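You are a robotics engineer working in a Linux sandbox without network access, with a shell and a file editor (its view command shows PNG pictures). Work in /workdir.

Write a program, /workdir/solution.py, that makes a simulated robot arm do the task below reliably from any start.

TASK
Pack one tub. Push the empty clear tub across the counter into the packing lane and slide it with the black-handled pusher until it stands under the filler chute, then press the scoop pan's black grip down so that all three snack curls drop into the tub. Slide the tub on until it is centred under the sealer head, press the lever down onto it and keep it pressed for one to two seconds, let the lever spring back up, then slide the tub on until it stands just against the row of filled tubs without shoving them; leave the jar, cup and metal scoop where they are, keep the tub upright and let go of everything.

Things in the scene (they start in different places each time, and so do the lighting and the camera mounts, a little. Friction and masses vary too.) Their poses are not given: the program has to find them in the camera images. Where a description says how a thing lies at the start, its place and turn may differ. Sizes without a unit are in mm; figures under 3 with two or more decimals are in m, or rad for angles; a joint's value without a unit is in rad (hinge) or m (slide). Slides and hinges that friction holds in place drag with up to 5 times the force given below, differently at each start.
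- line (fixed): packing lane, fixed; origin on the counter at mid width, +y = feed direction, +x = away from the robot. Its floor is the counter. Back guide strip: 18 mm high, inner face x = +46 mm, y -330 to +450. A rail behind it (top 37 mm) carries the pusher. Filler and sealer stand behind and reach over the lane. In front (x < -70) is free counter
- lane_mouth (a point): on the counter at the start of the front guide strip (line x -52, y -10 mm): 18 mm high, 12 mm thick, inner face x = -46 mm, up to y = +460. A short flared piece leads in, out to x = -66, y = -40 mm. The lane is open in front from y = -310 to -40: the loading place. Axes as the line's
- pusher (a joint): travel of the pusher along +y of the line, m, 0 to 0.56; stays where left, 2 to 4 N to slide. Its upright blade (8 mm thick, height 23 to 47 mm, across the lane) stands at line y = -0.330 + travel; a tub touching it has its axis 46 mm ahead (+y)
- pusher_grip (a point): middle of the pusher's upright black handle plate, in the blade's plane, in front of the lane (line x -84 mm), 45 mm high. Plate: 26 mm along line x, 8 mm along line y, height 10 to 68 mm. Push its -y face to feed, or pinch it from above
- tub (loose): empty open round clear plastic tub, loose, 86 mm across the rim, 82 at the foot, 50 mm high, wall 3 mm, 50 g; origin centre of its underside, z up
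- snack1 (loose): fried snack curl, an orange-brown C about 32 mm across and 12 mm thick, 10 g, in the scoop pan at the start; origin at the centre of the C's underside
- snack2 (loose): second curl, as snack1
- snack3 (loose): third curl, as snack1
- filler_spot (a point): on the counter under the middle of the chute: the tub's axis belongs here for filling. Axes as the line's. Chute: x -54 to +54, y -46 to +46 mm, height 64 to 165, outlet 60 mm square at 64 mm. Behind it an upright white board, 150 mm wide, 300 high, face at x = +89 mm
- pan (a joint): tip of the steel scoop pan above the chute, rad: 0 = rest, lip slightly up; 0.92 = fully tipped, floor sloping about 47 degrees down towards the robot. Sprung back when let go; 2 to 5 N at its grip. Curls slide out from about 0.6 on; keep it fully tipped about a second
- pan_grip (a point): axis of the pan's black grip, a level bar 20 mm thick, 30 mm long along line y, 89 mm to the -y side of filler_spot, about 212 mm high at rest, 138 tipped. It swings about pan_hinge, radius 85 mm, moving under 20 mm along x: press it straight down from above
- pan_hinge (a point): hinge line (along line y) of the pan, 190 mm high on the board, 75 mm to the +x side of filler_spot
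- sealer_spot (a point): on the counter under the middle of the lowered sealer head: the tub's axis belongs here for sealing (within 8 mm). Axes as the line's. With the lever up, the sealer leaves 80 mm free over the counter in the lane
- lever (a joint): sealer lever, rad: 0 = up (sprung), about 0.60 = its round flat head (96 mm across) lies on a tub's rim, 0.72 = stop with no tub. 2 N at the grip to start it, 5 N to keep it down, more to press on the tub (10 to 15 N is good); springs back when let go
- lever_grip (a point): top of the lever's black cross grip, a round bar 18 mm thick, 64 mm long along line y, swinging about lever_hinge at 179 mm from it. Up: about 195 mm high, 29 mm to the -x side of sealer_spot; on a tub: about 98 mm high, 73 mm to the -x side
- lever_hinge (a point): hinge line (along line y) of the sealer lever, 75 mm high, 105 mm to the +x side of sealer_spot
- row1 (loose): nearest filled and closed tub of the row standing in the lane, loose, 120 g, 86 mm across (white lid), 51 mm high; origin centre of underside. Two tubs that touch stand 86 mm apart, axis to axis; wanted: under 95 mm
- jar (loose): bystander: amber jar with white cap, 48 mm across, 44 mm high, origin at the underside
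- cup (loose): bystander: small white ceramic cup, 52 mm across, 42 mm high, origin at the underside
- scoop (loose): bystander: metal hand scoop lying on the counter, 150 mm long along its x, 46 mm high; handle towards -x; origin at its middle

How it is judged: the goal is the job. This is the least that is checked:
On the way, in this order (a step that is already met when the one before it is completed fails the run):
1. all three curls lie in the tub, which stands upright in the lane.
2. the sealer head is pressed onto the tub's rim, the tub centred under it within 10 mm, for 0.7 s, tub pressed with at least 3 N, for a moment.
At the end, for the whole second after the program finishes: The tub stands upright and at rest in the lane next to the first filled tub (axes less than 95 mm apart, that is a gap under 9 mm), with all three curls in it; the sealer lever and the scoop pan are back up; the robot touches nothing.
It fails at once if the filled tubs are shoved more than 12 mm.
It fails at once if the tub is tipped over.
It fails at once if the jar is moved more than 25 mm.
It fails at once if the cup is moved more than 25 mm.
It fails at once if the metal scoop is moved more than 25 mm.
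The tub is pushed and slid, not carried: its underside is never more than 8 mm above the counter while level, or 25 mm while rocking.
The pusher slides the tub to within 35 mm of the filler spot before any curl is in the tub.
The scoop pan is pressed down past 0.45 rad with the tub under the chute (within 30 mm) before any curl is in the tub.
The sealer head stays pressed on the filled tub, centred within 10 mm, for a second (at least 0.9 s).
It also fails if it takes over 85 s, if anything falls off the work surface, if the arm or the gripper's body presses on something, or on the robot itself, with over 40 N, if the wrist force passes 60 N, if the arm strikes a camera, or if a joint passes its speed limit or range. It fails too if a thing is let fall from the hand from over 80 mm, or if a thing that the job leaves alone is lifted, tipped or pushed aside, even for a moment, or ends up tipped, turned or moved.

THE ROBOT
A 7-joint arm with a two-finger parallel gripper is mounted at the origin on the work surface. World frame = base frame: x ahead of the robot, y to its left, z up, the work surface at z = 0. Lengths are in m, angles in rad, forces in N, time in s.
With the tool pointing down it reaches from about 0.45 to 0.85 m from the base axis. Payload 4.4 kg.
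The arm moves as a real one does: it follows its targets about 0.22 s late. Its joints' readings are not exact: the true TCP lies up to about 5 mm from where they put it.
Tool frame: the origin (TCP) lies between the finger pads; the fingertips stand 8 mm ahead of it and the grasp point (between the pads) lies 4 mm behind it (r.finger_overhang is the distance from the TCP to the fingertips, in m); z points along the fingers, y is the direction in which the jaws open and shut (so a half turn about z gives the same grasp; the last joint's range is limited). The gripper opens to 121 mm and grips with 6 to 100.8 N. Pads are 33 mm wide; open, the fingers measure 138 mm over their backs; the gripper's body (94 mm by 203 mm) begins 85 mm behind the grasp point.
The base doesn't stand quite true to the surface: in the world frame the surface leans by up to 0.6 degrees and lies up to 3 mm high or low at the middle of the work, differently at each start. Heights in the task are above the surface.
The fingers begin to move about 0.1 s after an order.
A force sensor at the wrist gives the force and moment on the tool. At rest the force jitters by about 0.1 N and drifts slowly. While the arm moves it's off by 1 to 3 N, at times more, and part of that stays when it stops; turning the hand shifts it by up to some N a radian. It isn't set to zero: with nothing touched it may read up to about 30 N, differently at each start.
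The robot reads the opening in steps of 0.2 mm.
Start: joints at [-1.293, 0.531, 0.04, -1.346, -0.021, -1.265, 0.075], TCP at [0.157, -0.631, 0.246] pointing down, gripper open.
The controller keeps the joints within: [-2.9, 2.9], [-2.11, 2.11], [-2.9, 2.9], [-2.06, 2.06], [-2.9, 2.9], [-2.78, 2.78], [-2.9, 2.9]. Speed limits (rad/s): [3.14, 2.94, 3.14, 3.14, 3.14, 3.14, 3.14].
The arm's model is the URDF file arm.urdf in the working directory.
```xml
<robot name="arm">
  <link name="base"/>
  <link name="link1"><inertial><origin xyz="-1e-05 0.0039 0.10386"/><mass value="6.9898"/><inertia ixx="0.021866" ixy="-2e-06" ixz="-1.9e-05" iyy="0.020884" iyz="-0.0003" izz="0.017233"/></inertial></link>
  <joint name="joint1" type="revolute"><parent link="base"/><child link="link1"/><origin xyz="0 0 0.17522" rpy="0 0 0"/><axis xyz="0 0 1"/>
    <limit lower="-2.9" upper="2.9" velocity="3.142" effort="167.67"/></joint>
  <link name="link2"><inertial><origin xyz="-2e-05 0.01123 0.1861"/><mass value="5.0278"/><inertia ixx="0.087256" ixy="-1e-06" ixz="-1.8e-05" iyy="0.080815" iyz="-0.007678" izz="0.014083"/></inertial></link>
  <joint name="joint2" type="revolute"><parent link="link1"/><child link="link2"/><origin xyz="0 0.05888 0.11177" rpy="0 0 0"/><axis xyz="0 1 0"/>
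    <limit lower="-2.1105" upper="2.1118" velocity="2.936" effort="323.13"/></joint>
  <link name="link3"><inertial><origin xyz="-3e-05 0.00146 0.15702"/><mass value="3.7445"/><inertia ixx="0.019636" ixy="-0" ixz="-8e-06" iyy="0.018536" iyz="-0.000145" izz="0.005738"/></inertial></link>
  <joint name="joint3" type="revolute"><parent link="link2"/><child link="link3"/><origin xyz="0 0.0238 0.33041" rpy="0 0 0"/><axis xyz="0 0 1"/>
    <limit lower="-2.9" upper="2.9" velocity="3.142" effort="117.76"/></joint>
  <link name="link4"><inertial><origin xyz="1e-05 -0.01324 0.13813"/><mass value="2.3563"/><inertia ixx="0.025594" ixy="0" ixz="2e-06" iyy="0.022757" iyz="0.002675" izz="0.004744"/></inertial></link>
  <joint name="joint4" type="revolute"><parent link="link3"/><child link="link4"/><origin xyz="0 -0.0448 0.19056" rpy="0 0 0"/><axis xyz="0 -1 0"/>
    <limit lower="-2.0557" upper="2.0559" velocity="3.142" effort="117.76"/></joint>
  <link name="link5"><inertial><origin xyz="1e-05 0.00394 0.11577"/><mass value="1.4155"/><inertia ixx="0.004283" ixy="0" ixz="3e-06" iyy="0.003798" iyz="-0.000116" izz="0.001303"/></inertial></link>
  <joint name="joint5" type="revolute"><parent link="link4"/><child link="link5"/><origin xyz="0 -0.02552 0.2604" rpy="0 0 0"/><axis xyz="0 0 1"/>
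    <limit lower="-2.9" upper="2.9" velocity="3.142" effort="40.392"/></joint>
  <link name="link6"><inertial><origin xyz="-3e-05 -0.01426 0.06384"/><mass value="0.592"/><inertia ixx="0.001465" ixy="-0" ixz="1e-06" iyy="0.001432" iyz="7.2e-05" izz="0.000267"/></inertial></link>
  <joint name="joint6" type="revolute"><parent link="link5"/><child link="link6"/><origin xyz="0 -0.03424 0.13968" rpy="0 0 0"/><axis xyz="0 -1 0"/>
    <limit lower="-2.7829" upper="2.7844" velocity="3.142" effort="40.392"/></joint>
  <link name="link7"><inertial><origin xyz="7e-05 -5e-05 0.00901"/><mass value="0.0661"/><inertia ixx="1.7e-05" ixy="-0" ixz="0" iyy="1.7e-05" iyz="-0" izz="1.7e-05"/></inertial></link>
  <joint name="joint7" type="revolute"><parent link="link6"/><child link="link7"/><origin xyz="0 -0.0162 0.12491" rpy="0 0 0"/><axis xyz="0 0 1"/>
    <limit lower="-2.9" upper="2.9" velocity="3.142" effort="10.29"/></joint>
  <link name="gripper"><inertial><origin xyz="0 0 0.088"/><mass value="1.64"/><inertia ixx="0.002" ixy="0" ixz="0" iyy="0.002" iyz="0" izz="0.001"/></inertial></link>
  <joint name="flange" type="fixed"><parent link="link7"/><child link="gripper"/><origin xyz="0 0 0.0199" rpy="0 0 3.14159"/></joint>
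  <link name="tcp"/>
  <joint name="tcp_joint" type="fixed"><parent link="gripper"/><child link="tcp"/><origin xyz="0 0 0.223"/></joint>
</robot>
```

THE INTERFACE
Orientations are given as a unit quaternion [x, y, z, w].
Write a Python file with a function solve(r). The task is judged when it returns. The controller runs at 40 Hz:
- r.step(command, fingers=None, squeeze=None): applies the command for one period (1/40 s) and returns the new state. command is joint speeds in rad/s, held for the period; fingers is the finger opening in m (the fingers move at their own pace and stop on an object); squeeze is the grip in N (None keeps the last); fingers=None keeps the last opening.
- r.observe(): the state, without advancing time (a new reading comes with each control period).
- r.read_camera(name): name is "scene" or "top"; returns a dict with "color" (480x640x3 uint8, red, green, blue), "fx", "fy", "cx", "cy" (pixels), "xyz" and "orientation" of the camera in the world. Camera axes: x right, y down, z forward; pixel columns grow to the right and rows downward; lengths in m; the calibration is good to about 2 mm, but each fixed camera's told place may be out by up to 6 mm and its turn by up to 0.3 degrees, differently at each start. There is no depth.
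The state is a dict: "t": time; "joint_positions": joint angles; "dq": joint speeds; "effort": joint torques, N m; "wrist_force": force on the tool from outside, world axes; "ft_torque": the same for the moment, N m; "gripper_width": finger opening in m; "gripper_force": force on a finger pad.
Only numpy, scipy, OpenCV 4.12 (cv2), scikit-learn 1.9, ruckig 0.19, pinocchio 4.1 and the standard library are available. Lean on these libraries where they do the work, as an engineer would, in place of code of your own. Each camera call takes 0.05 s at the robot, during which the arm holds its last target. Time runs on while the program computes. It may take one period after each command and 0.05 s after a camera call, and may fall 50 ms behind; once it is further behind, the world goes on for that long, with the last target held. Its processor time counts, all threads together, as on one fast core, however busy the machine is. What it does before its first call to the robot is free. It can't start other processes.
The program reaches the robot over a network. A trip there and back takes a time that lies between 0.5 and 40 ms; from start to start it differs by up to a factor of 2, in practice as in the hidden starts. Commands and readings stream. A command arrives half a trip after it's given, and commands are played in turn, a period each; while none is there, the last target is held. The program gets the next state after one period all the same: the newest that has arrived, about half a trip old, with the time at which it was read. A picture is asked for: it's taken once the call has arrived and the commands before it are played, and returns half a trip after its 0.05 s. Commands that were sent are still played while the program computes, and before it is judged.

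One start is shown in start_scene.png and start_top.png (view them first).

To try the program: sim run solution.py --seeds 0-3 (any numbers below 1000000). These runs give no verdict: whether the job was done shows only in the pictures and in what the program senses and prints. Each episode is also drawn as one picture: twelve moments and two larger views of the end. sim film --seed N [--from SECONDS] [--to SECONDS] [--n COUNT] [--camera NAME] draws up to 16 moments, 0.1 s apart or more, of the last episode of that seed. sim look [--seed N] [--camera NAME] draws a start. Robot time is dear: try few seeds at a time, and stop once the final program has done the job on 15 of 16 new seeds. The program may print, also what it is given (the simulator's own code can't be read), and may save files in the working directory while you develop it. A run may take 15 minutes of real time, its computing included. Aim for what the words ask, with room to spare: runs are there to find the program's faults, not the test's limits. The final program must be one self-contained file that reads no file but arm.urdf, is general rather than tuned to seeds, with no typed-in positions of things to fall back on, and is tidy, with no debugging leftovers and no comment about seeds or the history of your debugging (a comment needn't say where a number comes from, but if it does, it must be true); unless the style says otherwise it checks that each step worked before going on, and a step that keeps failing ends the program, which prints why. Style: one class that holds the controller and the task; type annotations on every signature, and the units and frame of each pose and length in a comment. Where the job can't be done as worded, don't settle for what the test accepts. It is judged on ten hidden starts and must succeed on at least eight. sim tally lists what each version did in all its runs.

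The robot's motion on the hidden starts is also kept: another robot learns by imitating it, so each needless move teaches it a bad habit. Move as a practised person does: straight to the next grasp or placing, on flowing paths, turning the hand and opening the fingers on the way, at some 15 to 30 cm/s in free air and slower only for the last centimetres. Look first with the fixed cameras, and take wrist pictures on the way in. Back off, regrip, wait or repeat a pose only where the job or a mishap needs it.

View /workdir/start_scene.png

View /workdir/start_top.png

```bash
cd /workdir; ls -la; cat arm.urdf | head -80; sim --help; sim run --help; sim look --help; sim film --help; nproc
```

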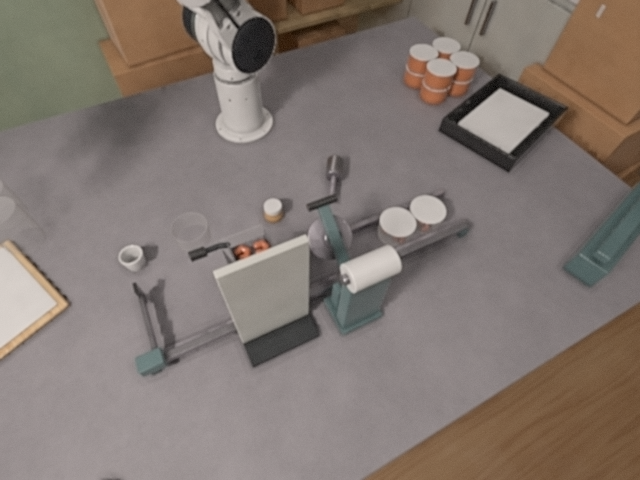

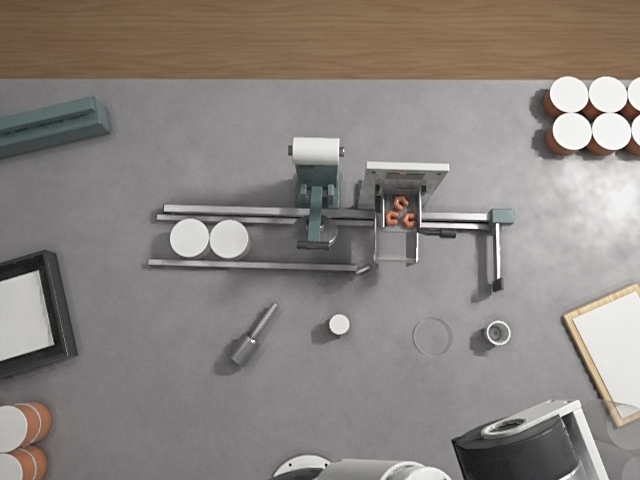

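```text
total 752
drwxr-xr-x  3 agent agent   4096 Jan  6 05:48 .
drwxr-xr-x 23 root  root    4096 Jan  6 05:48 ..
-rw-r--r--  1 agent agent   3484 Jan  1  1970 arm.urdf
drwxr-xr-x  2 agent agent   4096 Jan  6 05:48 pics
-rw-r--r--  1 agent agent 380996 Jan  1  1970 start_scene.png
-rw-r--r--  1 agent agent 366635 Jan  1  1970 start_top.png
<robot name="arm">
  <link name="base"/>
  <link name="link1"><inertial><origin xyz="-1e-05 0.0039 0.10386"/><mass value="6.9898"/><inertia ixx="0.021866" ixy="-2e-06" ixz="-1.9e-05" iyy="0.020884" iyz="-0.0003" izz="0.017233"/></inertial></link>
  <joint name="joint1" type="revolute"><parent link="base"/><child link="link1"/><origin xyz="0 0 0.17522" rpy="0 0 0"/><axis xyz="0 0 1"/>
    <limit lower="-2.9" upper="2.9" velocity="3.142" effort="167.67"/></joint>
  <link name="link2"><inertial><origin xyz="-2e-05 0.01123 0.1861"/><mass value="5.0278"/><inertia ixx="0.087256" ixy="-1e-06" ixz="-1.8e-05" iyy="0.080815" iyz="-0.007678" izz="0.014083"/></inertial></link>
  <joint name="joint2" type="revolute"><parent link="link1"/><child link="link2"/><origin xyz="0 0.05888 0.11177" rpy="0 0 0"/><axis xyz="0 1 0"/>
    <limit lower="-2.1105" upper="2.1118" velocity="2.936" effort="323.13"/></joint>
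  <link name="link3"><inertial><origin xyz="-3e-05 0.00146 0.15702"/><mass value="3.7445"/><inertia ixx="0.019636" ixy="-0" ixz="-8e-06" iyy="0.018536" iyz="-0.000145" izz="0.005738"/></inertial></link>
  <joint name="joint3" type="revolute"><parent link="link2"/><child link="link3"/><origin xyz="0 0.0238 0.33041" rpy="0 0 0"/><axis xyz="0 0 1"/>
    <limit lower="-2.9" upper="2.9" velocity="3.142" effort="117.76"/></joint>
  <link name="link4"><inertial><origin xyz="1e-05 -0.01324 0.13813"/><mass value="2.3563"/><inertia ixx="0.025594" ixy="0" ixz="2e-06" iyy="0.022757" iyz="0.002675" izz="0.004744"/></inertial></link>
  <joint name="joint4" type="revolute"><parent link="link3"/><child link="link4"/><origin xyz="0 -0.0448 0.19056" rpy="0 0 0"/><axis xyz="0 -1 0"/>
    <limit lower="-2.0557" upper="2.0559" velocity="3.142" effort="117.76"/></joint>
  <link name="link5"><inertial><origin xyz="1e-05 0.00394 0.11577"/><mass value="1.4155"/><inertia ixx="0.004283" ixy="0" ixz="3e-06" iyy="0.003798" iyz="-0.000116" izz="0.001303"/></inertial></link>
  <joint name="joint5" type="revolute"><parent link="link4"/><child link="link5"/><origin xyz="0 -0.02552 0.2604" rpy="0 0 0"/><axis xyz="0 0 1"/>
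    <limit lower="-2.9" upper="2.9" velocity="3.142" effort="40.392"/></joint>
  <link name="link6"><inertial><origin xyz="-3e-05 -0.01426 0.06384"/><mass value="0.592"/><inertia ixx="0.001465" ixy="-0" ixz="1e-06" iyy="0.001432" iyz="7.2e-05" izz="0.000267"/></inertial></link>
  <joint name="joint6" type="revolute"><parent link="link5"/><child link="link6"/><origin xyz="0 -0.03424 0.13968" rpy="0 0 0"/><axis xyz="0 -1 0"/>
    <limit lower="-2.7829" upper="2.7844" velocity="3.142" effort="40.392"/></joint>
  <link name="link7"><inertial><origin xyz="7e-05 -5e-05 0.00901"/><mass value="0.0661"/><inertia ixx="1.7e-05" ixy="-0" ixz="0" iyy="1.7e-05" iyz="-0" izz="1.7e-05"/></inertial></link>
  <joint name="joint7" type="revolute"><parent link="link6"/><child link="link7"/><origin xyz="0 -0.0162 0.12491" rpy="0 0 0"/><axis xyz="0 0 1"/>
    <limit lower="-2.9" upper="2.9" velocity="3.142" effort="10.29"/></joint>
  <link name="gripper"><inertial><origin xyz="0 0 0.088"/><mass value="1.64"/><inertia ixx="0.002" ixy="0" ixz="0" iyy="0.002" iyz="0" izz="0.001"/></inertial></link>
  <joint name="flange" type="fixed"><parent link="link7"/><child link="gripper"/><origin xyz="0 0 0.0199" rpy="0 0 3.14159"/></joint>
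  <link name="tcp"/>
  <joint name="tcp_joint" type="fixed"><parent link="gripper"/><child link="tcp"/><origin xyz="0 0 0.223"/></joint>
</robot>usage: sim [-h] {run,look,film,tally} ...

positional arguments:
  {run,look,film,tally}

options:
  -h, --help            show this help message and exit
usage: sim run [-h] [--seeds SEEDS] [--film] program

positional arguments:
  program

options:
  -h, --help     show this help message and exit
  --seeds SEEDS
  --film
usage: sim look [-h] [--seed SEED] [--camera CAMERA]

options:
  -h, --help       show this help message and exit
  --seed SEED
  --camera CAMERA
usage: sim film [-h] [--seed SEED] [--from START] [--to STOP] [--n N]
                [--camera CAMERA]

options:
  -h, --help       show this help message and exit
  --seed SEED
  --from START
  --to STOP
  --n N
  --camera CAMERA
4
```

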